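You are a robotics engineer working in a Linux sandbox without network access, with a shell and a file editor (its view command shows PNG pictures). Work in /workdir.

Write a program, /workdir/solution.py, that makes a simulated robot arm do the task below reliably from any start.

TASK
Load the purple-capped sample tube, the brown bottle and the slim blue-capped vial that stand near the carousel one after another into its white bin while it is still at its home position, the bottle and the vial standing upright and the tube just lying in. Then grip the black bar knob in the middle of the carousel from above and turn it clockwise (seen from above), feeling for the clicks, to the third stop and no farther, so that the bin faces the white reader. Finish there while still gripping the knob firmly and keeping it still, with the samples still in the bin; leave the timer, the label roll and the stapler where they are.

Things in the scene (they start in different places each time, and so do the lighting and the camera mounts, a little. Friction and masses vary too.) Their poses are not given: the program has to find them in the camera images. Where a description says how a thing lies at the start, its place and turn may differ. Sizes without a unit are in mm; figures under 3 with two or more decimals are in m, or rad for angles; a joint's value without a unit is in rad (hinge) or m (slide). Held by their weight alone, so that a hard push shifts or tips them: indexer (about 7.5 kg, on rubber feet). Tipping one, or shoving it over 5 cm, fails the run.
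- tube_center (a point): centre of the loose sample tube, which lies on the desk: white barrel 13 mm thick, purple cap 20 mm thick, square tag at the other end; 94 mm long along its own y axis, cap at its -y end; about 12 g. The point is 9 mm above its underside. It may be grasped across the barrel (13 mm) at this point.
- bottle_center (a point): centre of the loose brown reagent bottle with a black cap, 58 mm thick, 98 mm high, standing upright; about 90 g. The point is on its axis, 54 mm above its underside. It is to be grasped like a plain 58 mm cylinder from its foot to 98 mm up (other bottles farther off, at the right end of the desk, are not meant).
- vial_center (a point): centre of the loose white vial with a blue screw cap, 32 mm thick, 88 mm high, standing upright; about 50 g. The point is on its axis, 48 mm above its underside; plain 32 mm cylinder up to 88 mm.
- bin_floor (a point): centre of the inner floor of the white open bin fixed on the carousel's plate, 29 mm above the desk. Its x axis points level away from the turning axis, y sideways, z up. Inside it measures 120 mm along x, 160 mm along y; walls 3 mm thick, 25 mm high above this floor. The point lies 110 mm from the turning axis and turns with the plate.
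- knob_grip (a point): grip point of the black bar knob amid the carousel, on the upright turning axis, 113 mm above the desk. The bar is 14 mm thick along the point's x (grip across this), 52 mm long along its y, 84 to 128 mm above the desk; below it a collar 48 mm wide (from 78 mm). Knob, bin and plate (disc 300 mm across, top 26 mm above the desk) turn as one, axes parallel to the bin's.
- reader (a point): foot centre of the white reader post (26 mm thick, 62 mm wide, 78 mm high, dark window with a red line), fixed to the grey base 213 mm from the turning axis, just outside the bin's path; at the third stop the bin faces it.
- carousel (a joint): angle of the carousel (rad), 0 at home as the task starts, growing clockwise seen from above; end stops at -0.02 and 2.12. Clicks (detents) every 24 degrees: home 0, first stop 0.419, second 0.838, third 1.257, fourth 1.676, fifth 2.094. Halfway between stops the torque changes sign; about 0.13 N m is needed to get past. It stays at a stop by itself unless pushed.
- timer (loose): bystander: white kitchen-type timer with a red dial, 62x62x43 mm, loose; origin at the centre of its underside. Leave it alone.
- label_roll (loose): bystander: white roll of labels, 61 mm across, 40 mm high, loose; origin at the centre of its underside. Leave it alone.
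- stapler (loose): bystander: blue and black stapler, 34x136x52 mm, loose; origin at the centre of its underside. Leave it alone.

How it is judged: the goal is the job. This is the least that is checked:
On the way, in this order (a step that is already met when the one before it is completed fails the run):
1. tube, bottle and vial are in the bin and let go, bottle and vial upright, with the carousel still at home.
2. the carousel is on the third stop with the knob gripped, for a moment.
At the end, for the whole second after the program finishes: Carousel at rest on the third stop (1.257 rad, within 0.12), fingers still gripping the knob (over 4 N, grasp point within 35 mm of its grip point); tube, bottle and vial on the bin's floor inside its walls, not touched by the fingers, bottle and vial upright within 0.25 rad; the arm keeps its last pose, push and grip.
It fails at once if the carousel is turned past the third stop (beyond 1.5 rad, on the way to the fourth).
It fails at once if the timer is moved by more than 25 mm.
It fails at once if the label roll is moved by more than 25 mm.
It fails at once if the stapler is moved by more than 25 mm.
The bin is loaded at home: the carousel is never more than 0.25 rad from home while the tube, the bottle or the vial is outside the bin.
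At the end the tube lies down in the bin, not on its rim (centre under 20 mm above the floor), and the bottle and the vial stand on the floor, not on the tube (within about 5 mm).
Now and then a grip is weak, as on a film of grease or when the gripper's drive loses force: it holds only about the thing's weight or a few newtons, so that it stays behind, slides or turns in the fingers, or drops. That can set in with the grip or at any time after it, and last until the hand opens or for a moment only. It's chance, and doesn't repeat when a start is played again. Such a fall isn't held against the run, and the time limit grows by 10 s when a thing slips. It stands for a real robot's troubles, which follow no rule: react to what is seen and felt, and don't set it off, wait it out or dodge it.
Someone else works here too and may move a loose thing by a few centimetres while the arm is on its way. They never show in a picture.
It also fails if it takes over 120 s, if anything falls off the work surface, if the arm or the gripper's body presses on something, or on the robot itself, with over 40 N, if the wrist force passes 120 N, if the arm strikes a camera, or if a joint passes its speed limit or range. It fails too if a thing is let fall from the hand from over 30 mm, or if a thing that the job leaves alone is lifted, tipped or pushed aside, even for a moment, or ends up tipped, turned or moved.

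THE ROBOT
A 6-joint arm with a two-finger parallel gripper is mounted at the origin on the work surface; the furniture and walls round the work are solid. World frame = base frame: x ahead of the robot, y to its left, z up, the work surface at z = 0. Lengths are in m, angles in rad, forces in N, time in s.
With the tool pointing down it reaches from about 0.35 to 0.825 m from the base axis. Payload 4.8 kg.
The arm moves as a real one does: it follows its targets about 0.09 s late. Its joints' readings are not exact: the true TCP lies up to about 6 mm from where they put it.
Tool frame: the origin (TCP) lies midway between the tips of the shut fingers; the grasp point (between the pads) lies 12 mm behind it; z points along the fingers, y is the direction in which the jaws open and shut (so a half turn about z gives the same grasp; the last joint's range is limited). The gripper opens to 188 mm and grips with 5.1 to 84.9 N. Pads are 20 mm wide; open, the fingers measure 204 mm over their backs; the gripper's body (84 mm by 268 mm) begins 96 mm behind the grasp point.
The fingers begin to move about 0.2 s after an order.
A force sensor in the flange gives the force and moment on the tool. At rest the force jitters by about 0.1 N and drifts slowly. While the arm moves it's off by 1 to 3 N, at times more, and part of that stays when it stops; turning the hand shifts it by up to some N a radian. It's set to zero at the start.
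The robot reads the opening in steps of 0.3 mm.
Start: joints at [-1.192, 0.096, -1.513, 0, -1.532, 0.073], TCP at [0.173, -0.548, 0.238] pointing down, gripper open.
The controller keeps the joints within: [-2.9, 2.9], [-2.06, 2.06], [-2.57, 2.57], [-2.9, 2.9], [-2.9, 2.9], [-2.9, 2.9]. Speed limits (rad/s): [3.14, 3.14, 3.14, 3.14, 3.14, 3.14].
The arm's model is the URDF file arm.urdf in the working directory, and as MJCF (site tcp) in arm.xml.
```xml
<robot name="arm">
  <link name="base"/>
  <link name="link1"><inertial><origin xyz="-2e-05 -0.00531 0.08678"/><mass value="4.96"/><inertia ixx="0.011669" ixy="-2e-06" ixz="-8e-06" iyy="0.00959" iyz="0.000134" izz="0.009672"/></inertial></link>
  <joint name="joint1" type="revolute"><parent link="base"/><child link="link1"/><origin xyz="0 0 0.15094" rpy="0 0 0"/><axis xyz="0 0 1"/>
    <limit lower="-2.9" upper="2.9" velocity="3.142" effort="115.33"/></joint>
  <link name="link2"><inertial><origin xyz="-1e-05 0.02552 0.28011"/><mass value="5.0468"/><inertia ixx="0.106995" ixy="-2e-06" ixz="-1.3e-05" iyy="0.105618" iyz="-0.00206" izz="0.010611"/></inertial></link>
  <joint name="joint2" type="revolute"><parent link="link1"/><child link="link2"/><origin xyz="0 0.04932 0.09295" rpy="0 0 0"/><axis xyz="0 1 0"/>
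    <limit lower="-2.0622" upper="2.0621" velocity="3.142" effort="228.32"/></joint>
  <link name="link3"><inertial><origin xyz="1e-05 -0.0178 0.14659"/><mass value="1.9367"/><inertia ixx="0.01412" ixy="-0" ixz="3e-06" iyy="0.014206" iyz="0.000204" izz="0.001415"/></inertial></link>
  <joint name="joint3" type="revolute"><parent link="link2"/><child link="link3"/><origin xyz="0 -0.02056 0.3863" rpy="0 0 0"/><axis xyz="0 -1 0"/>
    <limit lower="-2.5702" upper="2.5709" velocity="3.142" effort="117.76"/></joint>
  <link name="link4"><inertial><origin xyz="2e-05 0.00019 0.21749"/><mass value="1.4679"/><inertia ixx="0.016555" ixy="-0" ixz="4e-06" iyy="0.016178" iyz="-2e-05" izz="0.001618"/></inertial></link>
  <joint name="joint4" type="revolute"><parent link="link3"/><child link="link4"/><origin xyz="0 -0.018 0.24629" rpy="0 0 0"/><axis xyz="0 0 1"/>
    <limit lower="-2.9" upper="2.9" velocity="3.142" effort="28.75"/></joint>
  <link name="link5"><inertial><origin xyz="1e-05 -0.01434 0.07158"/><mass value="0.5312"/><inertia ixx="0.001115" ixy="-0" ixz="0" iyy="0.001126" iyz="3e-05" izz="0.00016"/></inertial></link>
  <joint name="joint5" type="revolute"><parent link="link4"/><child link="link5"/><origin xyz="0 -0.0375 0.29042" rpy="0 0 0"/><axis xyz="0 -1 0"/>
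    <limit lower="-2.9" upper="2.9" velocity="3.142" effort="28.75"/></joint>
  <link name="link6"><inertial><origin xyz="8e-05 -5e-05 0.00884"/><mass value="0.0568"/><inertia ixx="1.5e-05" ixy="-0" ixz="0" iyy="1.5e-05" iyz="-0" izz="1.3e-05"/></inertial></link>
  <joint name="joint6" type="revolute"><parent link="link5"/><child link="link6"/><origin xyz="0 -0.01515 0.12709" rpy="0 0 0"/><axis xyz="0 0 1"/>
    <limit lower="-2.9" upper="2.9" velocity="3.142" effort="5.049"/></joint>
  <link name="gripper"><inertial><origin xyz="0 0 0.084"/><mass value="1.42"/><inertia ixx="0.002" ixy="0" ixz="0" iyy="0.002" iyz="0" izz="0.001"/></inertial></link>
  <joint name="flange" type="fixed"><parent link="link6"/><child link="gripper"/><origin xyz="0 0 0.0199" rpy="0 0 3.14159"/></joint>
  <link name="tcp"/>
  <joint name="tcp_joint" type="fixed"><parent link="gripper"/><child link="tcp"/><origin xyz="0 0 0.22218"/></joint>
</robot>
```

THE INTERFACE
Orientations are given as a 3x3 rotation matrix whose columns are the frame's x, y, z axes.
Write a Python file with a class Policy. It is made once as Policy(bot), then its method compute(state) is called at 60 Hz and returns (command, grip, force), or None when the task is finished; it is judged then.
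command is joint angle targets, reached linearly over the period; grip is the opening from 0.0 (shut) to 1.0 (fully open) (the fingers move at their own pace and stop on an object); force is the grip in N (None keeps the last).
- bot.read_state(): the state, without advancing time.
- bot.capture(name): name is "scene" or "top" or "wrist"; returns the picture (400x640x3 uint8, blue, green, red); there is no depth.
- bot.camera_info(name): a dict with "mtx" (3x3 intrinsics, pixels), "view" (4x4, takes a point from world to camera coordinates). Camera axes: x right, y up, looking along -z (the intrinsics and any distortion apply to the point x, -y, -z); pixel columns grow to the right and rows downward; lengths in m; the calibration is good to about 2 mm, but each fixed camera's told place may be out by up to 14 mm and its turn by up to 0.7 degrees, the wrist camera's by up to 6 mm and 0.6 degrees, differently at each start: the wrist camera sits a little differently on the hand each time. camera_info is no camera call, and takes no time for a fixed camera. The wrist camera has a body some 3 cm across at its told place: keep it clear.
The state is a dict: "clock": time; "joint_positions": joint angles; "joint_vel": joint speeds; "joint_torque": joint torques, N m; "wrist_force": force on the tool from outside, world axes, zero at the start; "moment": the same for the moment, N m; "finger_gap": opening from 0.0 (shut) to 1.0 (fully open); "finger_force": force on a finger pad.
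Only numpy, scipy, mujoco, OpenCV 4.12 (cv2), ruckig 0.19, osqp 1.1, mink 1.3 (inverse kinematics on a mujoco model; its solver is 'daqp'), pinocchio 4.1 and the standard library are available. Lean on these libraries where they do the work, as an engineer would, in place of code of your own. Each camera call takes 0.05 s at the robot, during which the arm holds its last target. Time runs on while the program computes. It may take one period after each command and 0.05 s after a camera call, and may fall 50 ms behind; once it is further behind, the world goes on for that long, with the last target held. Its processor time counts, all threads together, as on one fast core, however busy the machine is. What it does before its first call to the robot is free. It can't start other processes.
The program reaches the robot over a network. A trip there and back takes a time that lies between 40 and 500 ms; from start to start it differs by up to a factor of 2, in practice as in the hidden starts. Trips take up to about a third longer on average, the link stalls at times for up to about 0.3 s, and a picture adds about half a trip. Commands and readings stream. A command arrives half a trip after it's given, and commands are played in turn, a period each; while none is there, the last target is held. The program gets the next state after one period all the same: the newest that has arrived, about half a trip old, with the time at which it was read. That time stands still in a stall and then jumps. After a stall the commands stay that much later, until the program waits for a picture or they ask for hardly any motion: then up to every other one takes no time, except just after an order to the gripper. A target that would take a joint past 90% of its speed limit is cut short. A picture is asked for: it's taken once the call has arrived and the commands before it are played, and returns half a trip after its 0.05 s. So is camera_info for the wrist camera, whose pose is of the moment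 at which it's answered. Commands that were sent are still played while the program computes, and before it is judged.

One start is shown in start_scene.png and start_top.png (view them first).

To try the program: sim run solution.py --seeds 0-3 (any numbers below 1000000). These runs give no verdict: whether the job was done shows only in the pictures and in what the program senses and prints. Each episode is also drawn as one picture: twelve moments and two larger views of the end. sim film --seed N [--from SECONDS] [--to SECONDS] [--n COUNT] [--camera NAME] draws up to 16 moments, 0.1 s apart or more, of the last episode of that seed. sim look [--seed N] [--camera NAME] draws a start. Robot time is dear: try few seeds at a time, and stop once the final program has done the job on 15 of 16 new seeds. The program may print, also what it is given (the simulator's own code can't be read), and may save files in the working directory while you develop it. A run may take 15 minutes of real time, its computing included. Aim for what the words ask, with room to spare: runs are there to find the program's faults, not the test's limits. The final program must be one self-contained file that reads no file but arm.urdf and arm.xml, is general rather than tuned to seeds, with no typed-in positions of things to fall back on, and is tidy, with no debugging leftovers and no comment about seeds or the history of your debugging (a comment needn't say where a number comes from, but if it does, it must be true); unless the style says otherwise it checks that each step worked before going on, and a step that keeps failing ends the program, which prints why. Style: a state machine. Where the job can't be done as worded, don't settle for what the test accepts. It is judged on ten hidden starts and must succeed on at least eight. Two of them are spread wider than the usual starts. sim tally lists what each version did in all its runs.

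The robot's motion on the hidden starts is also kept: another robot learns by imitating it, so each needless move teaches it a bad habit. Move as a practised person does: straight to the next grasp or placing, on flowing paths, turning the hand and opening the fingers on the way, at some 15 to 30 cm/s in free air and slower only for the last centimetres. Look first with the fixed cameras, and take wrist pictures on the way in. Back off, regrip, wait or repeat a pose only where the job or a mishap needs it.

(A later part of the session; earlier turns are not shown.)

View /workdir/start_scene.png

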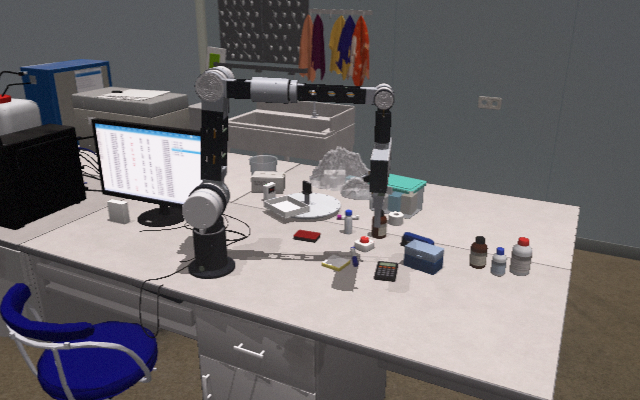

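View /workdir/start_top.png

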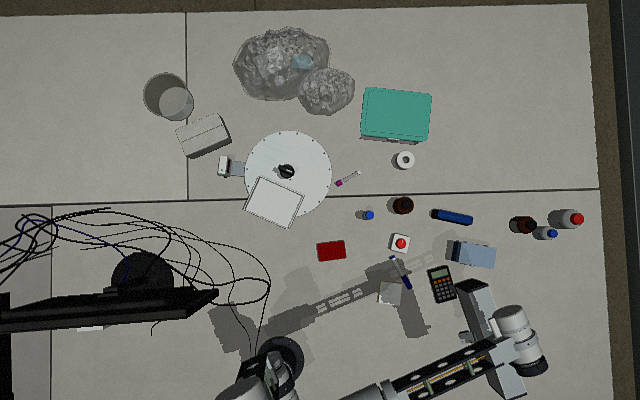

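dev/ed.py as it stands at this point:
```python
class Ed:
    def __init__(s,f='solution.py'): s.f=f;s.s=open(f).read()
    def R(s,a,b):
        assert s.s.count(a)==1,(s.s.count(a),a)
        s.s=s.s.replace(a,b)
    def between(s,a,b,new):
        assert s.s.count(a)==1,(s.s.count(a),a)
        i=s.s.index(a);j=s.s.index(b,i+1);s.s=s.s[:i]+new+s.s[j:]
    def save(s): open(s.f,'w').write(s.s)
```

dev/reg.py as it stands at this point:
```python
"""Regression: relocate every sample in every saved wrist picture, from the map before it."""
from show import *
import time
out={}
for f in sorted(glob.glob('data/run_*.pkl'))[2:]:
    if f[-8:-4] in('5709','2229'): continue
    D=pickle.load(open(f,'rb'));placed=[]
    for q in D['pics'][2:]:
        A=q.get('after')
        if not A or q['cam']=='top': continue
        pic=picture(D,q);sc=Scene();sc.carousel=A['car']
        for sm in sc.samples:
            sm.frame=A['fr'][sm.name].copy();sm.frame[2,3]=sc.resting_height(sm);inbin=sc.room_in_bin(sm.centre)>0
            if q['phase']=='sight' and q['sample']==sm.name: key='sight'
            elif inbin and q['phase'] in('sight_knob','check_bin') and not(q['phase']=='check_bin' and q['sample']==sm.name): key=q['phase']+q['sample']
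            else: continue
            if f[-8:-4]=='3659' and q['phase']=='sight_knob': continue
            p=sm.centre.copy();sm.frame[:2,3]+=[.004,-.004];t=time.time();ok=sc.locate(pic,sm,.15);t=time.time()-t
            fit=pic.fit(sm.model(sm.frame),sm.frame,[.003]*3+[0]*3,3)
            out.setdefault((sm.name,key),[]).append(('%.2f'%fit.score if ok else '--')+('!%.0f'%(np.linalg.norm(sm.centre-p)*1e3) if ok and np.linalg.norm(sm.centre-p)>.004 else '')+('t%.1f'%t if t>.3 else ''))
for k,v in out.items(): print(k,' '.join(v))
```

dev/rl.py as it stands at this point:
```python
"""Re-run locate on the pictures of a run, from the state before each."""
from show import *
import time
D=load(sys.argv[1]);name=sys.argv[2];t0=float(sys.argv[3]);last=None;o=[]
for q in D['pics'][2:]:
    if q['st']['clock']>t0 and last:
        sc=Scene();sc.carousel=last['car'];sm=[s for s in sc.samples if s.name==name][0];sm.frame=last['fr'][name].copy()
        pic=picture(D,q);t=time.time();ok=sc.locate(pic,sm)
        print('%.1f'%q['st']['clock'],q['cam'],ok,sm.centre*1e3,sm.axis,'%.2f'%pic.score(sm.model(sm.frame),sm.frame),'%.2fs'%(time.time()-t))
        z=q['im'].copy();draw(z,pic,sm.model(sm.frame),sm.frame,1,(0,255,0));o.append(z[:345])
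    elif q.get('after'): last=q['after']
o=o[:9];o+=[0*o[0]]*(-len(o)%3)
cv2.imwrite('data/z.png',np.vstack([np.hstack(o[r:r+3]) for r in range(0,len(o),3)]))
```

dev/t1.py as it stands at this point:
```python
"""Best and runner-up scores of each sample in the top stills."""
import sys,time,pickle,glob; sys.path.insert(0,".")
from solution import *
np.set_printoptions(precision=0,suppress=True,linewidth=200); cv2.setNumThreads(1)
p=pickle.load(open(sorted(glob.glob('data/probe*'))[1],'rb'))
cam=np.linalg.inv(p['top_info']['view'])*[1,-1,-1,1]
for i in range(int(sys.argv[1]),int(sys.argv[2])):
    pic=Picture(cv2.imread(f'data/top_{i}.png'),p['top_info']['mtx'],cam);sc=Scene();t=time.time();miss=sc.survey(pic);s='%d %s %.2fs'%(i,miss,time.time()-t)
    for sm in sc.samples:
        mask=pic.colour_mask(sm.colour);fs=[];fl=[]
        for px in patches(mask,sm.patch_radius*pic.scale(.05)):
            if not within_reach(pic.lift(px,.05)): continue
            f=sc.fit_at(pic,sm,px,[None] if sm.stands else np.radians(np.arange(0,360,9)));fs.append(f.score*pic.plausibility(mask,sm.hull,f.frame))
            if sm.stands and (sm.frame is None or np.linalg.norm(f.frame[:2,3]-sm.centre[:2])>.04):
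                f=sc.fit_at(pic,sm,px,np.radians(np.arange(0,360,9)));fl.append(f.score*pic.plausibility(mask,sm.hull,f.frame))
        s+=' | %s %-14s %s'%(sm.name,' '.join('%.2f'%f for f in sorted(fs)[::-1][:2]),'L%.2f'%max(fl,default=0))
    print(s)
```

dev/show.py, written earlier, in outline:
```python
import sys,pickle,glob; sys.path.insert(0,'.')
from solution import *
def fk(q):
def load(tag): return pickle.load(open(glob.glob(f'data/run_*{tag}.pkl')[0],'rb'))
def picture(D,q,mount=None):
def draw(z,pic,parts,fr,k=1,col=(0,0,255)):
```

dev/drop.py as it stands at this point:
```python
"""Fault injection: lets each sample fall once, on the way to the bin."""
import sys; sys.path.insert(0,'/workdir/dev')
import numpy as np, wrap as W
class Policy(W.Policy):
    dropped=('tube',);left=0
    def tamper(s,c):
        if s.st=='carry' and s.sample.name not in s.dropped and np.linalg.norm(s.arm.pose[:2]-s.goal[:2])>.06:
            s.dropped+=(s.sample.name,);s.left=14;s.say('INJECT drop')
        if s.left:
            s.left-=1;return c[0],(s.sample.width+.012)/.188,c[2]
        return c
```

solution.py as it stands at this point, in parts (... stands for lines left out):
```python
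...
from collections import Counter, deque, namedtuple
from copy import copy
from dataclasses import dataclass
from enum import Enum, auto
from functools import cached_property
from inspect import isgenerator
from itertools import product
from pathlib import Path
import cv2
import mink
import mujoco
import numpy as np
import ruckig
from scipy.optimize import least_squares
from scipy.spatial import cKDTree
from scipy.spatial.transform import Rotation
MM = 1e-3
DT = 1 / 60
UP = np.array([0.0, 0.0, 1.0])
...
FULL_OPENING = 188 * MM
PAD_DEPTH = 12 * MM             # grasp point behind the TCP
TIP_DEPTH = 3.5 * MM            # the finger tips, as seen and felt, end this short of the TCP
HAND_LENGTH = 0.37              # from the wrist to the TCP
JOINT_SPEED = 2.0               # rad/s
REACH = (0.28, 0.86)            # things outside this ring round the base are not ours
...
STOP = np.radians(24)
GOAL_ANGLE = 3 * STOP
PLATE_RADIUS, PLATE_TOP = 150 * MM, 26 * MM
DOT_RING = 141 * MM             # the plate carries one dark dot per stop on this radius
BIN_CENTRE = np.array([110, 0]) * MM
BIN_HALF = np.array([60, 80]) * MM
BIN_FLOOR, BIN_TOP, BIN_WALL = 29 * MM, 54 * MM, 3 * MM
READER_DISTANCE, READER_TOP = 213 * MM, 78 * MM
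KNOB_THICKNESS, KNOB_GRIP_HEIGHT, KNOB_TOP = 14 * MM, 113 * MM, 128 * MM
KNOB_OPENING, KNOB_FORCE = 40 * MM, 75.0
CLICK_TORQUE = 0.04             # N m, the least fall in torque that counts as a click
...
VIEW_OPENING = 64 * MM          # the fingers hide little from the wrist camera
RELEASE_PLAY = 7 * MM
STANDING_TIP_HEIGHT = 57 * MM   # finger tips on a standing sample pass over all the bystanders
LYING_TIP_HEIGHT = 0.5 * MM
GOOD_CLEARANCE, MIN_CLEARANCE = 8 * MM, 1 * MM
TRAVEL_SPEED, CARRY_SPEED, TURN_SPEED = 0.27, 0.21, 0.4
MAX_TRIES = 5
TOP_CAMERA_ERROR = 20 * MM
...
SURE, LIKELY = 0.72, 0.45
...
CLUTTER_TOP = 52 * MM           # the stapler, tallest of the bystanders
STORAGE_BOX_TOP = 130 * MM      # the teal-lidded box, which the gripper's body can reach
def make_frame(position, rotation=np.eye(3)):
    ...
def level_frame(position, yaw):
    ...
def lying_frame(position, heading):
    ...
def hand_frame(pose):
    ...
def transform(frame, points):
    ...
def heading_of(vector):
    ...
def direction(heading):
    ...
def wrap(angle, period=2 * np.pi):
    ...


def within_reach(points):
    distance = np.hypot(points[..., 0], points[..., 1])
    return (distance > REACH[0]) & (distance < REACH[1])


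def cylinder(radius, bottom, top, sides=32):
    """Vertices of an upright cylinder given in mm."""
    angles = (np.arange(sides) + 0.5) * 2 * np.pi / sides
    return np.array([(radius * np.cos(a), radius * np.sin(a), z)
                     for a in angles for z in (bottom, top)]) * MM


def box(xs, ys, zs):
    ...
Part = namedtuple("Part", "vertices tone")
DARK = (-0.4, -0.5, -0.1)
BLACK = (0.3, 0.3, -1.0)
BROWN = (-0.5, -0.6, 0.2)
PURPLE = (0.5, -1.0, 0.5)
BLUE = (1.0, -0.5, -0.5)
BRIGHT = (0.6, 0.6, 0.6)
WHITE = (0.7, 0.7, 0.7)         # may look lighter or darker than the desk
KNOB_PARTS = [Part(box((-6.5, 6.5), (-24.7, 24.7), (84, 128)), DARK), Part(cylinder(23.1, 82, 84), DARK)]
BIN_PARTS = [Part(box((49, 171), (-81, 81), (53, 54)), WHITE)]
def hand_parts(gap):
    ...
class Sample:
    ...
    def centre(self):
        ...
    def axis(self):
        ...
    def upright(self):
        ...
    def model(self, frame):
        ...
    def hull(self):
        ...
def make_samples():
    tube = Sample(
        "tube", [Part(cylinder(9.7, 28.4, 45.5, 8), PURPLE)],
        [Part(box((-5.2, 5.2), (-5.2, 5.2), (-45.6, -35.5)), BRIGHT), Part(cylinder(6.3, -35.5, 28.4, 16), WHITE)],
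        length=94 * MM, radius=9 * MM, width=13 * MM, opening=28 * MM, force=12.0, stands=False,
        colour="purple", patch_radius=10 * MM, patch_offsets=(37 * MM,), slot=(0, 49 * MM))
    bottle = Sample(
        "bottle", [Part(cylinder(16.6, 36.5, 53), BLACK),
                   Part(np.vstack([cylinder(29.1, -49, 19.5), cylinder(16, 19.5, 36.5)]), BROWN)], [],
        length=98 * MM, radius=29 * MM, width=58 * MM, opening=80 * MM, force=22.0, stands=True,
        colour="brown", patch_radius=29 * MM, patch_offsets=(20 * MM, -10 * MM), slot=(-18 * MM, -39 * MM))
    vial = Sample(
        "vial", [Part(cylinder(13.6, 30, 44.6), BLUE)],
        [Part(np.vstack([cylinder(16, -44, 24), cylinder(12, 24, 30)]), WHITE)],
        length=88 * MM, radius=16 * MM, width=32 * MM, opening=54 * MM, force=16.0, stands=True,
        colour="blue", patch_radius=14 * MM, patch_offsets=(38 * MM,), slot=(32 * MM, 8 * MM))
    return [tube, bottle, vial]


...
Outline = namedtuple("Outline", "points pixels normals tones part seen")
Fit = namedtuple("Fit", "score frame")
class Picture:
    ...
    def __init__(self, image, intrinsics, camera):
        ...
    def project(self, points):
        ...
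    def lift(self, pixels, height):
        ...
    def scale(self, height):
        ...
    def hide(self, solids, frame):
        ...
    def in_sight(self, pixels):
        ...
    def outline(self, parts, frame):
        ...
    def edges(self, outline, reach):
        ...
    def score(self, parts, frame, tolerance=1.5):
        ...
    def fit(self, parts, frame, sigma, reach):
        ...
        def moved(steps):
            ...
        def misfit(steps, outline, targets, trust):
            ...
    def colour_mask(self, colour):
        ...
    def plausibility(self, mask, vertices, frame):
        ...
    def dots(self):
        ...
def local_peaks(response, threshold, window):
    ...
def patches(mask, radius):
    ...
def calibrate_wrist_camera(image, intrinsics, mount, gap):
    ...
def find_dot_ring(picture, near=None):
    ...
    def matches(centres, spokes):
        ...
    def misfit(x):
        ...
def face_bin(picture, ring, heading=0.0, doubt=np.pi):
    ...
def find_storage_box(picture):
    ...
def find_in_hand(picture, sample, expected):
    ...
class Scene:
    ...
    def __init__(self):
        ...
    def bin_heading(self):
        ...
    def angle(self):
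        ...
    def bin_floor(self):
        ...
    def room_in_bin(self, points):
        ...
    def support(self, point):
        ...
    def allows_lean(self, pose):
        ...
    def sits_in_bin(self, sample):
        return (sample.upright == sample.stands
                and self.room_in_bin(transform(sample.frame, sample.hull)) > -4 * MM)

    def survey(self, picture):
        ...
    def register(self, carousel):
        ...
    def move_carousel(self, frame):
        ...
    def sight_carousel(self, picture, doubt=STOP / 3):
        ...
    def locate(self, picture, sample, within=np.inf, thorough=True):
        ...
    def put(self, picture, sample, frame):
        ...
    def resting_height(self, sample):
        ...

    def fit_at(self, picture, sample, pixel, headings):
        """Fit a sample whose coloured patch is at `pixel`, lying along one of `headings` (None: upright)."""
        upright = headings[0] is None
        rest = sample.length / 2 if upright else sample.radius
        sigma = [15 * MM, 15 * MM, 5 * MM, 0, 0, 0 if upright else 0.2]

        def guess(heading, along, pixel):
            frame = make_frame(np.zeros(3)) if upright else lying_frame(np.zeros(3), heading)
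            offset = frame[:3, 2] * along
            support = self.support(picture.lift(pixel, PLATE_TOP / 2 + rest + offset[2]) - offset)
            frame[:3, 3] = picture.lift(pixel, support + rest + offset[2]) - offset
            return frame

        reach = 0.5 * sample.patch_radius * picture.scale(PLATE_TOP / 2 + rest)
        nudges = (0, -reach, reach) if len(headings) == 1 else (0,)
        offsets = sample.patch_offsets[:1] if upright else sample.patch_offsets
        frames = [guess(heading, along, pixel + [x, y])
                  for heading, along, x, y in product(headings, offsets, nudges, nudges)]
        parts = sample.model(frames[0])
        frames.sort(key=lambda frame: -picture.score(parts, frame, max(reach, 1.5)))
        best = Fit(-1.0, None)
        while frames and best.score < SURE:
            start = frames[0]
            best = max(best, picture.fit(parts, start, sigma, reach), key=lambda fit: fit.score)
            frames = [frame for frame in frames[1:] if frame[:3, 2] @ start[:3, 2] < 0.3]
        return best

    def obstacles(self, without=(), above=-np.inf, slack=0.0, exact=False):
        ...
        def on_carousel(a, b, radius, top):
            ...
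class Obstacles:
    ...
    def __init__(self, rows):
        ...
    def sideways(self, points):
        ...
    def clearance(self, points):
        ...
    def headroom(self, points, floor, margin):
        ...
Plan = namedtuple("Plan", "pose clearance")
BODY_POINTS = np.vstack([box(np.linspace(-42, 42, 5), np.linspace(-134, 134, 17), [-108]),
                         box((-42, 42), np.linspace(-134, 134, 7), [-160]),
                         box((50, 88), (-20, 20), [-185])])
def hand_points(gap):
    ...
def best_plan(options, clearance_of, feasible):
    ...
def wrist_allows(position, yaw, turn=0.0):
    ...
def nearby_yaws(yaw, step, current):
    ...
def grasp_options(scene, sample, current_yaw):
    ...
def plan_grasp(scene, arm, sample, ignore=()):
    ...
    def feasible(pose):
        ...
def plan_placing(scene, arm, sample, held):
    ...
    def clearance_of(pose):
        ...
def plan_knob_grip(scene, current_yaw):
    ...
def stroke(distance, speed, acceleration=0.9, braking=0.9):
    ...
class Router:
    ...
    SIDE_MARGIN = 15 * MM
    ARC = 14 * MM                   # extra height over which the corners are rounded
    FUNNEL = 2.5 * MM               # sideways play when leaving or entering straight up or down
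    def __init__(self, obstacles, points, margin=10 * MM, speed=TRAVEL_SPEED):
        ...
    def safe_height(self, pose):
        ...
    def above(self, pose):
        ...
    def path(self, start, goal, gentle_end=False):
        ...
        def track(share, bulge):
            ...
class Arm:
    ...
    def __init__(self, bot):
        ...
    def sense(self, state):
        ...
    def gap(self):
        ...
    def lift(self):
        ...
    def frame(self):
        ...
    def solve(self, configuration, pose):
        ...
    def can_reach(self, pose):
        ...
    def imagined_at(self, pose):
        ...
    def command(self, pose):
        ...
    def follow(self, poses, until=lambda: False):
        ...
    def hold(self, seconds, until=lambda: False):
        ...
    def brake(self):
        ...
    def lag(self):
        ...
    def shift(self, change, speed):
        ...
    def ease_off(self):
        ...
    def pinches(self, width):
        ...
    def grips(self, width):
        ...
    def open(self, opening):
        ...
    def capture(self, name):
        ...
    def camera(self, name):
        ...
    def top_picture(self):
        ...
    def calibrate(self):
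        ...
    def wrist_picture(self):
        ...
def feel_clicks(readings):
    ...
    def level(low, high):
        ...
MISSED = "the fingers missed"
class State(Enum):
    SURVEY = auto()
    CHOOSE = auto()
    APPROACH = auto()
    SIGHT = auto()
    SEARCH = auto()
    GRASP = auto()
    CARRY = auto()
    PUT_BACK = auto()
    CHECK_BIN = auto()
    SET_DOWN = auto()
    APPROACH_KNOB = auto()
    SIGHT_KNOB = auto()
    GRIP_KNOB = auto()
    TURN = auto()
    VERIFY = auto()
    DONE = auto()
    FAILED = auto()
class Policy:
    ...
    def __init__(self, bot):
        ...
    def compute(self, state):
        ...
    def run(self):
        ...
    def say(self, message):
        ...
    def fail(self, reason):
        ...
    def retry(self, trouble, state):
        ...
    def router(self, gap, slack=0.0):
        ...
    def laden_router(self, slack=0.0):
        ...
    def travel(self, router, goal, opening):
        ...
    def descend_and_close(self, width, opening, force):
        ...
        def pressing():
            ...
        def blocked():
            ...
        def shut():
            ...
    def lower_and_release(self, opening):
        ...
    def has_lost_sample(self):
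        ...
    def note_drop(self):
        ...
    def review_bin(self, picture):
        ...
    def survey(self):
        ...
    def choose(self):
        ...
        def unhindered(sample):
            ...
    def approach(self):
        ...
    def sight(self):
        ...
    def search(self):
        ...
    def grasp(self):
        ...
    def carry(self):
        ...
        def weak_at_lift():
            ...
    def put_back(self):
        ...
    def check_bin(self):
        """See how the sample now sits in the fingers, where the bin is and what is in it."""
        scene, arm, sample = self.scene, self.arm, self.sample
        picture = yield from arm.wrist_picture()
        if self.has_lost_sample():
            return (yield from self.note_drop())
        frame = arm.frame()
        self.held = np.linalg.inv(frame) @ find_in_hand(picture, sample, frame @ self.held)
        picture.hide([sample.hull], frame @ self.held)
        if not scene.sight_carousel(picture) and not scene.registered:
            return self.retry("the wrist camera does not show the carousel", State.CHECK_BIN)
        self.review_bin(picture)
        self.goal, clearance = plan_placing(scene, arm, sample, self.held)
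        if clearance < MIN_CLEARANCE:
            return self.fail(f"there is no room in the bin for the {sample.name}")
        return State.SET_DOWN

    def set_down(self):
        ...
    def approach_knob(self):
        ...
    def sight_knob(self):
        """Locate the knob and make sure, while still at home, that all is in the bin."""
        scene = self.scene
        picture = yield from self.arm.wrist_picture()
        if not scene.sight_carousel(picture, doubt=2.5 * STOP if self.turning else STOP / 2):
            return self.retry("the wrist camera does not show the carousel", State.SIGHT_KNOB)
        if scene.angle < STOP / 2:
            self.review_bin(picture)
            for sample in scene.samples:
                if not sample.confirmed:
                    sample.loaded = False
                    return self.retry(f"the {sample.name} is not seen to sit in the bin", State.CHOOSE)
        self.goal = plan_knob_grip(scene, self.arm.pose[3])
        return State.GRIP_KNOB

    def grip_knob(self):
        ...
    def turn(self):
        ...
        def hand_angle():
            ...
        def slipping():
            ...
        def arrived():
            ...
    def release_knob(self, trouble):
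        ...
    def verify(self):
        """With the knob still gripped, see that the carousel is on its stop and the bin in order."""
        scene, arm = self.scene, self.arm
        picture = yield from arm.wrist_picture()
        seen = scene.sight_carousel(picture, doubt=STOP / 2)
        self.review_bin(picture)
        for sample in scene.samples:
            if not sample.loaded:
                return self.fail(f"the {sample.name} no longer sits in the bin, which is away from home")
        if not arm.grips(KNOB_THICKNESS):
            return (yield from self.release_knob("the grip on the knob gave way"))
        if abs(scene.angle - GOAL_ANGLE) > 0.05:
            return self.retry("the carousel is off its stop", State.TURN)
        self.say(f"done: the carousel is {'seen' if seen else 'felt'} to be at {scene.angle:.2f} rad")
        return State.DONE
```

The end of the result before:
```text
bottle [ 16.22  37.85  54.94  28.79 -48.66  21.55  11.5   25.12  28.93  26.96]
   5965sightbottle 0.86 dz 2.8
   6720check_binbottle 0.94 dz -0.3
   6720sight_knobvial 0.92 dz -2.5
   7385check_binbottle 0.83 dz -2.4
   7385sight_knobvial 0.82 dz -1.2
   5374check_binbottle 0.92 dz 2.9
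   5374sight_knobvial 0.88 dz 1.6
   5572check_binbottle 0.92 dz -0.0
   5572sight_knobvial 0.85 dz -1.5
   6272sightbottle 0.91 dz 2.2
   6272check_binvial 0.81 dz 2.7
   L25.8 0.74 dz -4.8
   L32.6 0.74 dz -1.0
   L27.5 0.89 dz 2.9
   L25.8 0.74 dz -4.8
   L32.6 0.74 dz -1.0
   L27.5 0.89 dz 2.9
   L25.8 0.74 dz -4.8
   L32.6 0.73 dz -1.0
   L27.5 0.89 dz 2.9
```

```bash
cd /workdir && python - <<'E'
import sys; sys.path.insert(0,'dev')
from ed import Ed
e=Ed()
e.between("def cylinder(radius","def box(",'''def turned(profile, sides=32):
    """Vertices of an upright round solid from its (radius, height) profile in mm."""
    angles = (np.arange(sides) + 0.5) * 2 * np.pi / sides
    return np.array([(radius * np.cos(a), radius * np.sin(a), z) for a in angles for radius, z in profile]) * MM


def cylinder(radius, bottom, top, sides=32):
    return turned([(radius, bottom), (radius, top)], sides)


''')
e.between('        "bottle", [Part(',"        length=98",'''        "bottle", [Part(cylinder(16.2, 38, 55), BLACK),
                   Part(turned([(27, -49), (28.8, -47), (28.8, 21.5), (25, 29), (11.5, 38)]), BROWN)], [],
''')
e.R("np.vstack([cylinder(16, -44, 24), cylinder(12, 24, 30)])","turned([(16, -44), (16, 24), (12, 30)])")
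e.save()
E
python dev/reg.py | grep bottle; python dev/rl.py 0857 bottle 20 | head -4; (for a in 0 12 24 36; do python dev/t1.py $a $((a+12)) > data/t$a.txt & done; wait); cat data/t0.txt data/t12.txt data/t24.txt data/t36.txt | tr -s ' ' | cut -d'|' -f3 | cut -d' ' -f3 | sort -n | head -5
cat > dev/weak.py <<'E'
"""Fault injection: the least grip force from part-way through the first turn until the hand opens; one drop of the tube over the bin."""
import sys; sys.path.insert(0,'/workdir/dev')
import numpy as np, wrap as W
class Policy(W.Policy):
    n=0;weak=0;m=0
    def tamper(s,c):
        if s.st=='set_down' and s.sample.name=='tube':
            s.m+=1
            if s.m<12: return c[0],.03/.188,c[2]
        if s.st=='turn':
            s.n+=1
            if s.n==80: s.weak=1;s.say('INJECT weak')
        if s.weak and c[1]>.1: s.weak=0
        return (c[0],c[1],5.1) if s.weak else c
E
sim run dev/weak.py --seeds 25 2>&1 | tail -30
```

```text
('bottle', 'sight') 0.95 0.93 0.88 0.90 0.77 0.91 0.88 -- 0.84!10 0.87 0.92 0.90 0.93 -- -- -- -- 0.93 -- 0.76
('tube', 'check_binbottle') 0.72 0.51!5 0.70 -- 0.52!5 0.71 0.47 0.63 --
('bottle', 'check_binvial') 0.88 0.83 0.83 0.87 0.81 0.91 0.85 0.80 0.87
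('bottle', 'sight_knobvial') 0.86 0.91 0.80 0.83 0.87 0.89 0.88 0.83
('tube', 'sight_knobbottle') 0.59!7 0.73!9
('bottle', 'sight_knobbottle') 0.80 0.84!11
('vial', 'sight_knobbottle') 0.91 0.86!6
21.2 wrist False [ 464.2 -497.1   49. ] [0. 0. 1.] 0.00 0.14s
23.1 wrist False [ 464.2 -497.1   49. ] [0. 0. 1.] 0.00 0.22s
23.9 top True [ 443.9 -247.6   29. ] [-0.2  1.   0. ] 0.87 0.15s
25.8 wrist False [ 464.2 -497.1   49. ] [0. 0. 1.] 0.00 0.12s
0.72
0.76
0.82
0.83
0.85
seed 25: ran (48.5 s, 1.16 s of it while the program computed)
  peaks (forces smoothed over 0.04 s; joint_speed as a share of its limit): {'wrist_N': 12.99, 'joint_speed': 0.55}
  printed:
    [ 11.1 s] the tube slipped out of the fingers; trying again
    [ 23.0 s] the bottle is set down in the bin
    [ 33.1 s] the vial is set down in the bin
    [ 38.5 s] INJECT weak
    [ 40.0 s] the grip on the knob gave way; trying again
    [ 46.3 s] felt the clicks into stops [2, 3]
    [ 46.9 s] done: the carousel is seen to be at 1.25 rad
    saved 1799224480196
seed 25 drawn, picture: /workdir/pics/film_19_25.png
1 run
```

```bash
cd /workdir && python dev/show.py 0196; python dev/show.py 0196 38.4 41 5 | cut -c1-170; python - <<'E'
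import sys; sys.path.insert(0,'dev')
from show import *
D=load('0857');q=[q for q in D['pics'] if abs(q['st']['clock']-25.8)<.1][0];pic=picture(D,q);sc=Scene();sc.carousel=D['pics'][5]['after']['car'];sm=sc.samples[1];mask=pic.colour_mask('brown')
for h in(.029,.069,.095):
  for px in patches(mask,sm.patch_radius*pic.scale(h)):
    f=sc.fit_at(pic,sm,px,np.radians(np.arange(0,360,9)));print(h,px,f.score,f.frame[:3,3]*1e3,f.frame[:3,2])
E
```

View /workdir/data/z.png

```text
0.0:survey 1.7:choose 1.7:approach 4.1:sight 4.8:grasp 7.0:carry 9.2:check_bin 10.0:set_down 11.1:approach 12.2:sight 12.8:choose 12.8:approach 14.8:sight 15.4:grasp 17.0:carry 20.1:check_bin 20.7:set_down 23.0:choose 23.0:approach 25.3:sight 25.9:grasp 27.5:carry 29.9:check_bin 30.6:set_down 33.1:choose 33.1:approach_knob 34.8:sight_knob 35.5:grip_knob 37.2:turn 40.0:approach_knob 41.0:sight_knob 41.8:grip_knob 43.5:turn 46.3:verify
4.8 sight desk 0.0 [ 634.  -109.1] 148.9  t [ 649.2 -311.9    9. ] 0.76 b [ 477.1 -461.4   49. ] 0.00 v [ 334.4 -308.3   44. ] 0.00
10.0 check_bin desk 0.0 [ 633.6 -105.2] 149.4  t [514.5 -94.3 117.1] 0.59 b [ 477.1 -461.4   49. ] 0.00 v [ 334.4 -308.3   44. ] 0.00
12.8 sight desk 0.0 [ 633.6 -105.2] 149.4  t [ 513.9 -109.8   38. ] 0.78 b [ 477.1 -461.4   49. ] 0.00 v [ 334.4 -308.3   44. ] 0.19
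15.4 sight desk 0.0 [ 633.6 -105.2] 149.4  t [ 513.9 -109.8   38. ] 0.00 b [ 475.4 -460.3   49. ] 0.89 v [ 334.4 -308.3   44. ] 0.00
20.7 check_bin desk 0.0 [ 636.2 -105.9] 149.4  t [ 514.6 -110.4   38. ] 0.75 b [572.6 -22.3 137.1] 0.84 v [ 334.4 -308.3   44. ] 0.00
25.9 sight desk 0.0 [ 636.2 -105.9] 149.4  t [ 514.6 -110.4   38. ] 0.00 b [576.9 -25.5  78. ] 0.00 v [ 329.7 -303.5   44. ] 0.90
30.6 check_bin desk 0.0 [ 635.5 -105.1] 149.5  t [ 514.7 -109.4   38. ] 0.71 b [577.7 -25.5  78. ] 0.85 v [510.  -39.  132.1] 0.42
35.5 sight_knob desk 0.0 [ 635.4 -104.4] 149.3  t [ 514.6 -108.2   38. ] 0.74 b [578.  -24.9  78. ] 0.82 v [509.4 -40.1  73. ] 0.93
41.8 sight_knob desk 0.0 [ 636.5 -105.4] 123.5  t [526.1 -56.2  38. ] 0.00 b [619.4  -8.8  78. ] 0.78 v [551.1   7.4  73. ] 0.91
38.44 turn [ 635.4 -104.4  101. ] [ 636.2 -104.8  101.1] F [ 4.5 -3.1 -0.8] M [-57.2 -62.1  76.4] g 0.0 13.6 75.3
38.52 turn [ 635.4 -104.4  101. ] [ 636.3 -104.8  101.1] F [ 4.3 -2.7 -1.4] M [-61.1 -63.   85.7] g 0.0 13.6 75.4
38.60 turn [ 635.4 -104.4  101. ] [ 636.3 -104.9  101.1] F [ 4.2 -3.2 -1.8] M [-64.7 -68.5  88.3] g 0.0 13.6 75.4
38.68 turn [ 635.4 -104.4  101. ] [ 636.3 -104.9  101.1] F [ 4.  -2.9 -1.9] M [-67.2 -73.7  86.4] g 0.0 13.6 75.4
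38.75 turn [ 635.4 -104.4  101. ] [ 636.3 -104.9  101.1] F [ 4.5 -3.5 -2.8] M [-68.4 -75.8  83.6] g 0.0 13.6 75.3
38.83 turn [ 635.4 -104.4  101. ] [ 636.3 -104.9  101.1] F [ 4.3 -3.  -1.9] M [-69.6 -82.1  81.8] g 0.0 13.6 75.3
38.94 turn [ 635.4 -104.4  101. ] [ 636.3 -105.   101.1] F [ 4.9 -3.  -2.1] M [-71.5 -86.7  84.4] g 0.0 13.6 75.3
39.02 turn [ 635.4 -104.4  101. ] [ 636.4 -104.9  101.1] F [ 4.5 -2.2 -1.7] M [-40.4 -98.2  38.6] g 0.0 14.3 5.3
39.09 turn [ 635.4 -104.4  101. ] [ 636.4 -104.8  101.1] F [ 5.3 -2.9 -2.3] M [ -42.6 -113.    16.7] g 0.0 14.9 5.4
39.18 turn [ 635.4 -104.4  101. ] [ 636.6 -104.7  101.1] F [ 5.9 -2.3 -2.9] M [ -45.5 -138.    17.5] g 64.0 15.2 5.5
39.27 turn [ 635.4 -104.4  101. ] [ 636.7 -104.6  101.1] F [ 7.3 -1.7 -3.3] M [ -37.1 -160.8   16.8] g 64.0 15.8 5.7
39.36 turn [ 635.4 -104.4  101. ] [ 636.9 -104.5  101.2] F [ 8.7 -1.  -3.8] M [ -26.8 -188.3   20.2] g 64.0 16.2 6.0
39.44 turn [ 635.4 -104.4  101. ] [ 637.  -104.5  101.2] F [ 9.3 -0.9 -3.3] M [ -20.8 -201.3   22.4] g 64.0 16.8 6.3
39.52 turn [ 635.4 -104.4  101. ] [ 637.1 -104.3  101.2] F [10.3 -1.5 -4. ] M [ -33.4 -226.4   23.1] g 64.0 17.4 6.6
39.61 turn [ 635.4 -104.4  101. ] [ 637.3 -104.3  101.2] F [10.1 -1.4 -4.2] M [ -34.8 -224.    22.5] g 64.0 17.7 6.7
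39.69 turn [ 635.4 -104.4  101. ] [ 637.4 -104.4  101.2] F [10.7 -3.3 -5. ] M [ -64.7 -225.9   87. ] g 64.0 16.2 70.3
39.76 turn [ 635.4 -104.4  101. ] [ 637.4 -104.4  101.2] F [10.3 -3.4 -4.7] M [ -59.5 -234.9   67.7] g 64.0 15.8 68.6
39.84 turn [ 635.4 -104.4  101. ] [ 637.3 -104.4  101.2] F [ 8.7 -2.7 -5.4] M [ -58.5 -219.2   41.9] g 64.0 15.8 19.4
39.93 turn [ 635.4 -104.4  101. ] [ 632.6 -104.   100.9] F [ 0.1 -0.5  0.3] M [-4.7  4.2  1.1] g 64.0 30.4 0.0
40.00 turn [ 635.4 -104.4  101. ] [ 631.8 -103.9  100.7] F [0.7 0.1 0.1] M [ 2.7 -1.2  1.4] g 64.0 45.6 0.0
40.06 approach_knob [ 635.4 -104.4  101. ] [ 632.5 -103.9  100.8] F [0.2 0.3 1. ] M [-0.6 -2.2  0.4] g 64.0 58.0 0.0
40.17 approach_knob [ 635.4 -104.4  102.4] [ 633.6 -104.   100.7] F [ 0.1 -0.1  0.5] M [ 1.  -1.9  0.1] g 64.0 63.3 0.0
40.26 approach_knob [ 635.4 -104.4  108.1] [ 634.  -104.1  100.7] F [0.1 0.3 0.1] M [ 0.1 -0.4 -0.9] g 64.0 64.0 0.0
40.33 approach_knob [ 635.4 -104.4  118.4] [ 634.4 -104.1  100.7] F [ 0.1 -0.2  0.5] M [ 1.5 -0.7 -0.3] g 64.0 64.0 0.0
40.41 approach_knob [ 635.4 -104.4  130.3] [ 634.6 -104.1  100.7] F [0.3 0.  0.6] M [ 0.9 -0.4 -0.5] g 64.0 64.0 0.0
40.48 approach_knob [ 635.4 -104.4  140.8] [ 634.8 -104.1  100.7] F [0.3 0.2 0.1] M [ 1.4 -0.2 -0.6] g 40.0 64.0 0.0
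40.58 approach_knob [ 635.4 -104.4  146.9] [ 634.8 -104.2  100.7] F [ 0.3 -0.1 -0. ] M [0.8 0.7 1. ] g 40.0 64.0 0.0
40.67 approach_knob [ 635.4 -104.4  148.4] [ 634.2 -104.1  101.1] F [ 0.2  0.3 -1.2] M [ 1.  -3.2  0.3] g 40.0 64.0 0.0
40.77 approach_knob [ 635.4 -104.4  148.5] [ 633.  -103.9  110.4] F [-0.9  0.3 -1.6] M [2.  3.2 0.7] g 40.0 64.0 0.0
40.84 approach_knob [ 635.4 -104.4  148.5] [ 634.3 -103.9  123.1] F [ 0.6  0.2 -0.8] M [ 1.  -1.1 -0.8] g 40.0 64.0 0.0
40.92 approach_knob [ 635.4 -104.4  148.5] [ 635.5 -103.9  136.1] F [0.1 0.5 0.6] M [1.2 0.5 0.8] g 40.0 64.0 0.0
41.00 sight_knob [ 635.4 -104.4  148.5] [ 636.  -103.9  143.9] F [0.1 0.1 1.1] M [ 2.2 -1.5  0.3] g 40.0 64.0 0.0
0.029 [325.  185.2] 0.2402051501422898 [ 435.2 -239.7   25.9] [-0.4  0.9  0. ]
0.069 [329.4 177.7] 0.2219595749245521 [ 451.  -259.2   29.1] [-0.7  0.8  0. ]
0.095 [333.3 172.5] 0.7673245863499389 [ 446.2 -263.5   34.5] [-0.2  1.   0. ]
```

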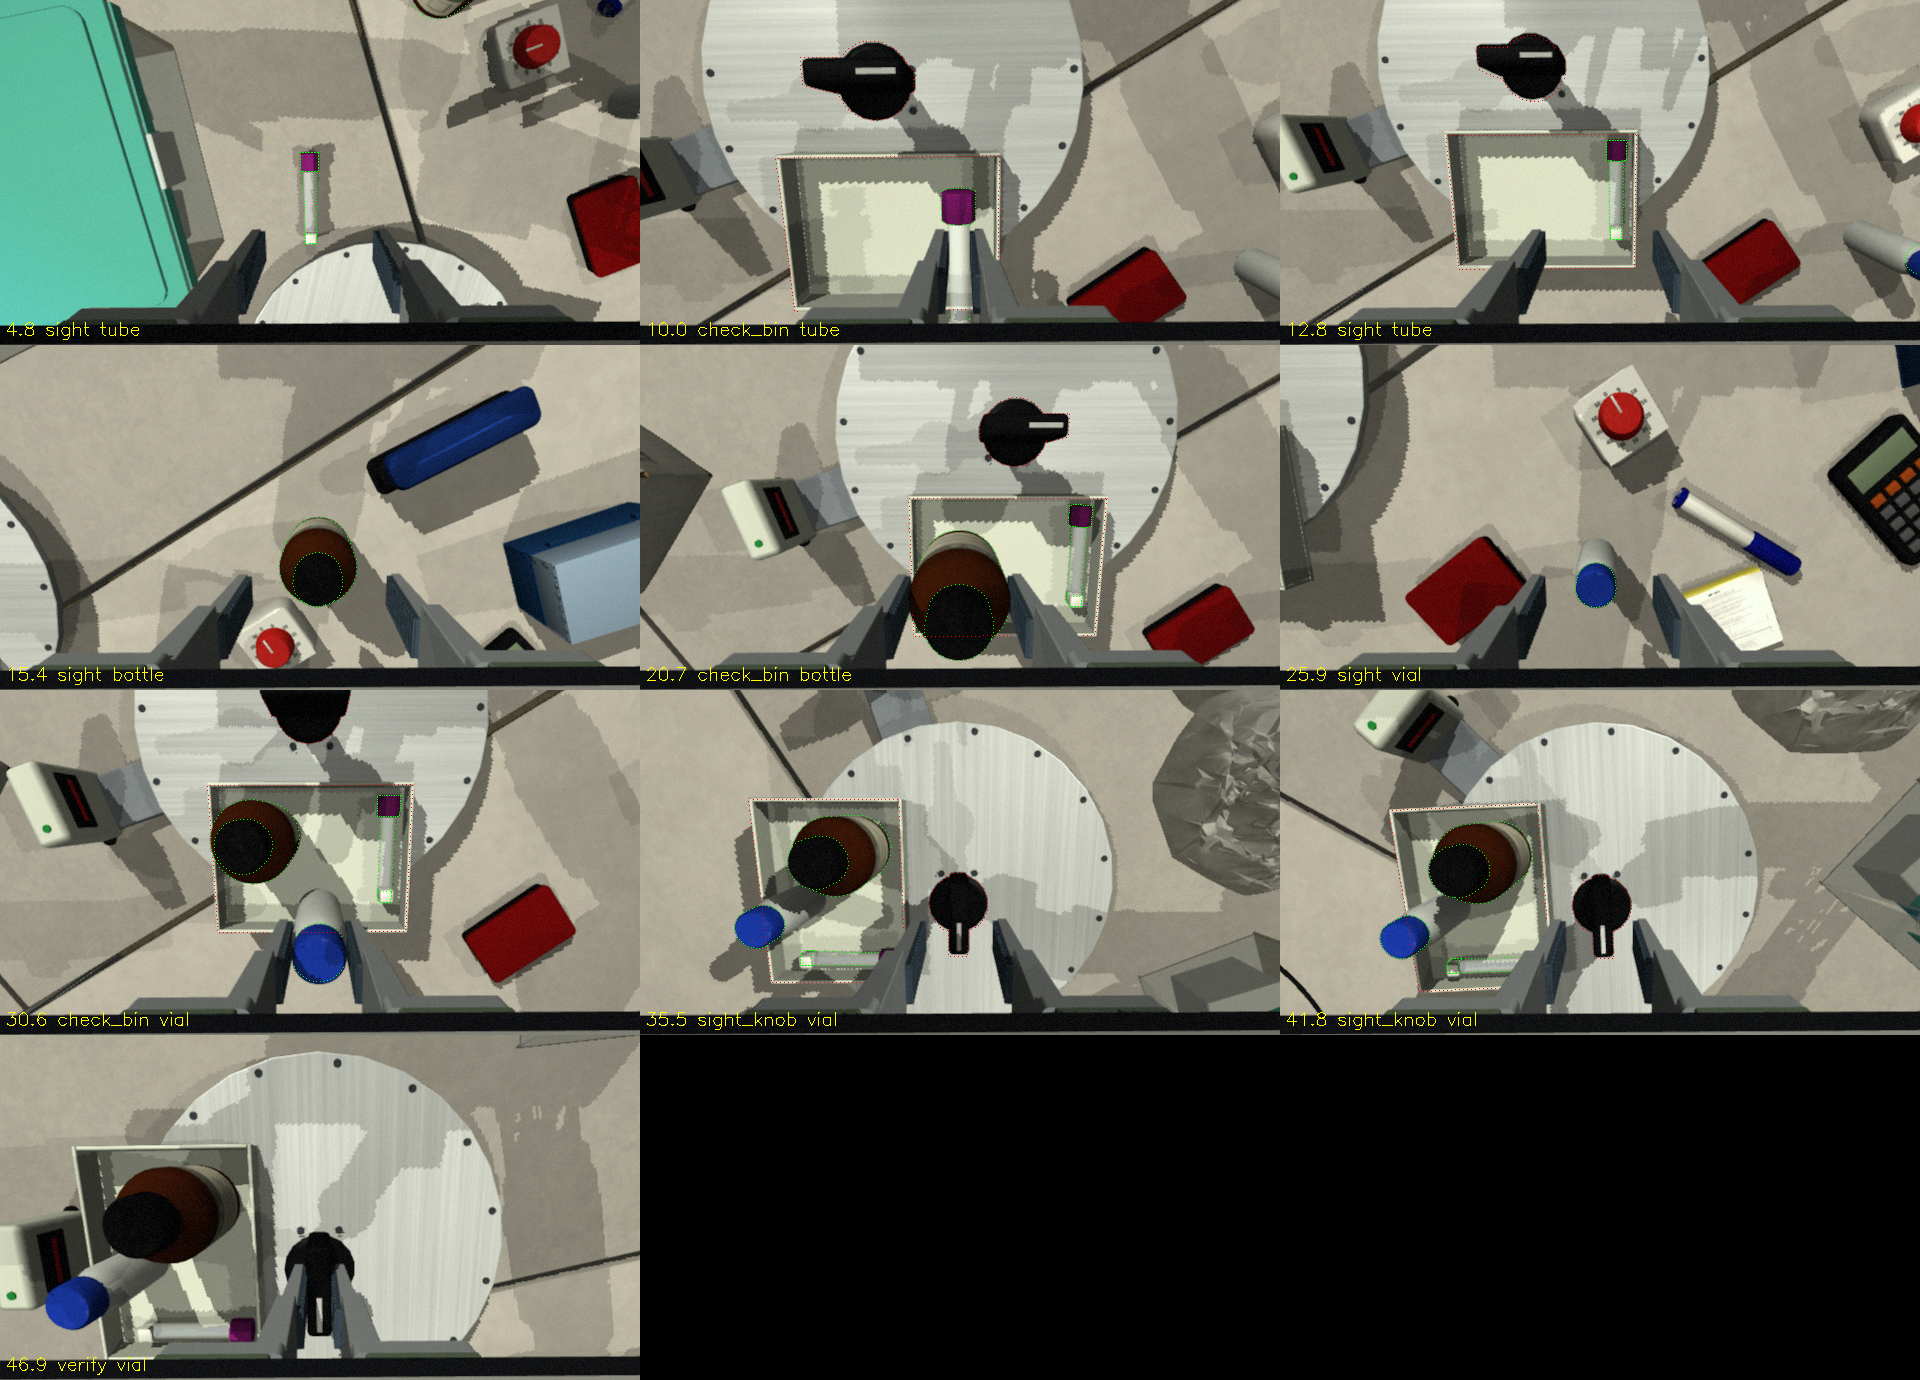

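```bash
cd /workdir && python - <<'E'
import sys; sys.path.insert(0,'dev')
from ed import Ed
e=Ed()
e.between("        def guess(heading, along, pixel):","        parts = sample.model(frames[0])",'''        def guess(heading, spot):
            frame = make_frame(np.zeros(3)) if upright else lying_frame(np.zeros(3), heading)
            offset = transform(frame, np.array(spot))
            support = self.support(picture.lift(pixel, PLATE_TOP / 2 + rest + offset[2]) - offset)
            frame[:3, 3] = picture.lift(pixel, support + rest + offset[2]) - offset
            return frame

        # Light, shade and the label put the patch a little off the sample's axis.
        aside = np.array([0, -0.5, 0.5]) * sample.patch_radius
        spots = product(aside, aside, sample.patch_offsets[:1]) if upright else product([0], aside, sample.patch_offsets)
        frames = [guess(heading, spot) for spot, heading in product(spots, headings)]
        reach = 0.5 * sample.patch_radius * picture.scale(frames[0][2, 3])
''')
e.R("transform(sample.frame, sample.hull)) > -4 * MM)","transform(sample.frame, sample.hull)) > -6 * MM)")
e.between("        self.review_bin(picture)\n        for sample in scene.samples:\n            if not sample.loaded:",'        self.say(f"done:','''        if not arm.grips(KNOB_THICKNESS):
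            return (yield from self.release_knob("the grip on the knob gave way"))
        if abs(scene.angle - GOAL_ANGLE) > 0.05:
            return self.retry("the carousel is off its stop", State.TURN)
        self.review_bin(picture)
        for sample in scene.samples:
            if not sample.loaded:
                return self.fail(f"the {sample.name} no longer sits in the bin, which is away from home")
''')
e.save()
E
python dev/reg.py; python dev/rl.py 0857 bottle 20 | head -4; python dev/rl.py 5709 bottle 22 | head -5; (for a in 0 12 24 36; do python dev/t1.py $a $((a+12)) > data/t$a.txt & done; wait); cat data/t0.txt data/t12.txt data/t24.txt data/t36.txt | tr -s ' ' | sed 's/L0...//g' | paste - - | head -30
```

```text
('tube', 'sight') 0.84 0.75 0.76 0.87 0.85 0.81 0.84 0.74 0.85 0.86 0.81 0.81 0.77
('bottle', 'sight') 0.95 0.93 0.88 0.90 0.77 0.91 0.88 -- 0.84!10 0.87 0.92 0.89 0.93 -- -- -- -- 0.93 -- 0.76 0.89
('tube', 'check_binbottle') 0.73 0.51!5 0.70 -- 0.41!7 0.71 0.39!5 0.63 -- 0.75
('vial', 'sight') 0.91!7 0.95 0.97 0.97 0.97 0.97 0.97 0.97 0.94 0.96 0.96 0.98 0.85 0.78 0.79 0.93
('tube', 'check_binvial') 0.69 0.67 0.76 0.74 0.78 0.72 0.76 0.81 -- 0.71
('bottle', 'check_binvial') 0.88 0.83 0.83 0.87 0.81 0.91 0.85 0.80 0.87 0.85
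('tube', 'sight_knobvial') 0.61 0.61 0.62 0.69 0.67!10 0.58 0.85 0.53!5 -- --
('bottle', 'sight_knobvial') 0.86 0.91 0.80 0.83 0.87 0.88 0.88 0.83 0.88 0.87
('vial', 'sight_knobvial') 0.89!5 0.96!5 0.96!5 0.93 0.90!4 0.91 0.94 0.95 0.93 0.93
('tube', 'sight_knobbottle') 0.64 0.55!9
('bottle', 'sight_knobbottle') 0.81 0.84!11
('vial', 'sight_knobbottle') 0.91 0.86!6
21.2 wrist False [ 464.2 -497.1   49. ] [0. 0. 1.] 0.00 0.25s
23.1 wrist True [ 446.3 -263.6   29. ] [-0.2  1.   0. ] 0.83 0.40s
23.9 top True [ 443.7 -247.7   29. ] [-0.2  1.   0. ] 0.87 0.34s
25.8 wrist True [ 445.  -263.3   29. ] [-0.2  1.   0. ] 0.62 0.22s
22.9 wrist False [ 637.5 -290.    49. ] [0. 0. 1.] 0.12 0.03s
24.6 wrist False [ 637.5 -290.    49. ] [0. 0. 1.] 0.06 0.22s
25.1 top True [ 678.1 -289.    29. ] [1.  0.3 0. ] 0.89 0.18s
27.5 wrist True [ 679.  -300.3   29. ] [1.  0.3 0. ] 0.89 0.23s
28.4 top True [ 678.3 -289.    29. ] [1.  0.3 0. ] 0.87 0.16s
0 [] 0.50s | tube 0.70  | bottle 0.98 0.35  | vial 0.95 0.57 	1 [] 0.50s | tube 0.80  | bottle 0.90 0.40  | vial 0.91 0.53 
2 [] 0.45s | tube 0.73  | bottle 0.97 0.52  | vial 0.95 0.57 	3 [] 0.50s | tube 0.70  | bottle 0.97 0.48  | vial 0.91 0.54 
4 [] 0.51s | tube 0.86  | bottle 0.93 0.33  | vial 0.93 0.54 	5 [] 0.51s | tube 0.83  | bottle 0.95 0.46  | vial 0.79 0.57 
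6 [] 0.50s | tube 0.83  | bottle 0.88 0.43  | vial 0.90 0.57 	7 [] 0.53s | tube 0.81  | bottle 0.89 0.46  | vial 0.95 0.57 
8 [] 0.84s | tube 0.86  | bottle 0.94 0.50  | vial 0.91 0.57 	9 [] 0.93s | tube 0.84  | bottle 0.97 0.36  | vial 0.89 0.51 
10 [] 0.74s | tube 0.64  | bottle 0.90 0.43  | vial 0.85 0.57 	11 [] 0.65s | tube 0.78  | bottle 0.96 0.46  | vial 0.92 0.52 
12 [] 0.51s | tube 0.67  | bottle 0.94 0.36  | vial 0.90 0.60 	13 [] 0.46s | tube 0.83  | bottle 0.94 0.34  | vial 0.87 0.57 
14 [] 0.74s | tube 0.76  | bottle 0.89 0.46  | vial 0.91 0.55 	15 [] 0.46s | tube 0.71  | bottle 0.85 0.28  | vial 0.83 0.57 
16 [] 0.53s | tube 0.91  | bottle 0.96 0.47  | vial 0.85 0.55 	17 [] 0.43s | tube 0.75  | bottle 0.94 0.30  | vial 0.93 0.57 
18 [] 0.51s | tube 0.72  | bottle 0.94 0.37  | vial 0.89 0.52 	19 [] 0.50s | tube 0.72  | bottle 0.91 0.35  | vial 0.90 0.55 
20 [] 0.48s | tube 0.67  | bottle 0.72 0.32  | vial 0.93 0.55 	21 [] 0.55s | tube 0.70  | bottle 0.93 0.36  | vial 0.94 0.59 
22 [] 0.52s | tube 0.87  | bottle 0.97 0.51  | vial 0.84 0.56 	23 [] 0.94s | tube 0.89  | bottle 0.89 0.53  | vial 0.94 0.50 
24 [] 0.46s | tube 0.86  | bottle 0.93 0.38  | vial 0.88 0.60 	25 [] 0.45s | tube 0.84  | bottle 0.85 0.45  | vial 0.92 0.57 
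26 [] 0.51s | tube 0.75  | bottle 0.94 0.45  | vial 0.92 0.52 	27 [] 0.49s | tube 0.72  | bottle 0.89 0.46  | vial 0.85 0.56 
28 [] 0.50s | tube 0.81  | bottle 0.97 0.41  | vial 0.93 0.56 	29 [] 0.50s | tube 0.79  | bottle 0.96 0.32  | vial 0.93 0.56 
30 [] 0.47s | tube 0.75  | bottle 0.97 0.48  | vial 0.82 0.56 	31 [] 0.68s | tube 0.72  | bottle 0.97 0.47  | vial 0.89 0.60 
32 [] 0.68s | tube 0.80 0.47  | bottle 0.87 0.50  | vial 0.93 0.54 	33 [] 0.61s | tube 0.75  | bottle 0.96 0.39  | vial 0.91 0.56 
34 [] 0.58s | tube 0.65  | bottle 0.90 0.41  | vial 0.80 0.59 	35 [] 0.65s | tube 0.69  | bottle 0.76 0.30  | vial 0.87 0.56 
36 [] 0.53s | tube 0.70  | bottle 0.96 0.42  | vial 0.89 0.58 	37 [] 0.57s | tube 0.71  | bottle 0.94 0.53  | vial 0.92 0.56 
38 [] 0.45s | tube 0.85  | bottle 0.82 0.34  | vial 0.91 0.55 	39 [] 0.49s | tube 0.75  | bottle 0.95 0.36  | vial 0.92 0.54 
40 [] 0.46s | tube 0.75  | bottle 0.93 0.47  | vial 0.89 0.55 	41 [] 0.50s | tube 0.68  | bottle 0.97 0.38  | vial 0.91 0.65 
42 [] 0.53s | tube 0.70  | bottle 0.83 0.29  | vial 0.84 0.59 	43 [] 0.55s | tube 0.69  | bottle 0.98 0.50  | vial 0.85 0.58 
44 [] 0.65s | tube 0.89  | bottle 0.96 0.40  | vial 0.92 0.51 	45 [] 0.52s | tube 0.76  | bottle 0.93 0.56  | vial 0.92 0.50 
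46 [] 0.59s | tube 0.74  | bottle 0.91 0.31  | vial 0.85 0.62 	47 [] 0.84s | tube 0.83  | bottle 0.97 0.37  | vial 0.92 0.52
```

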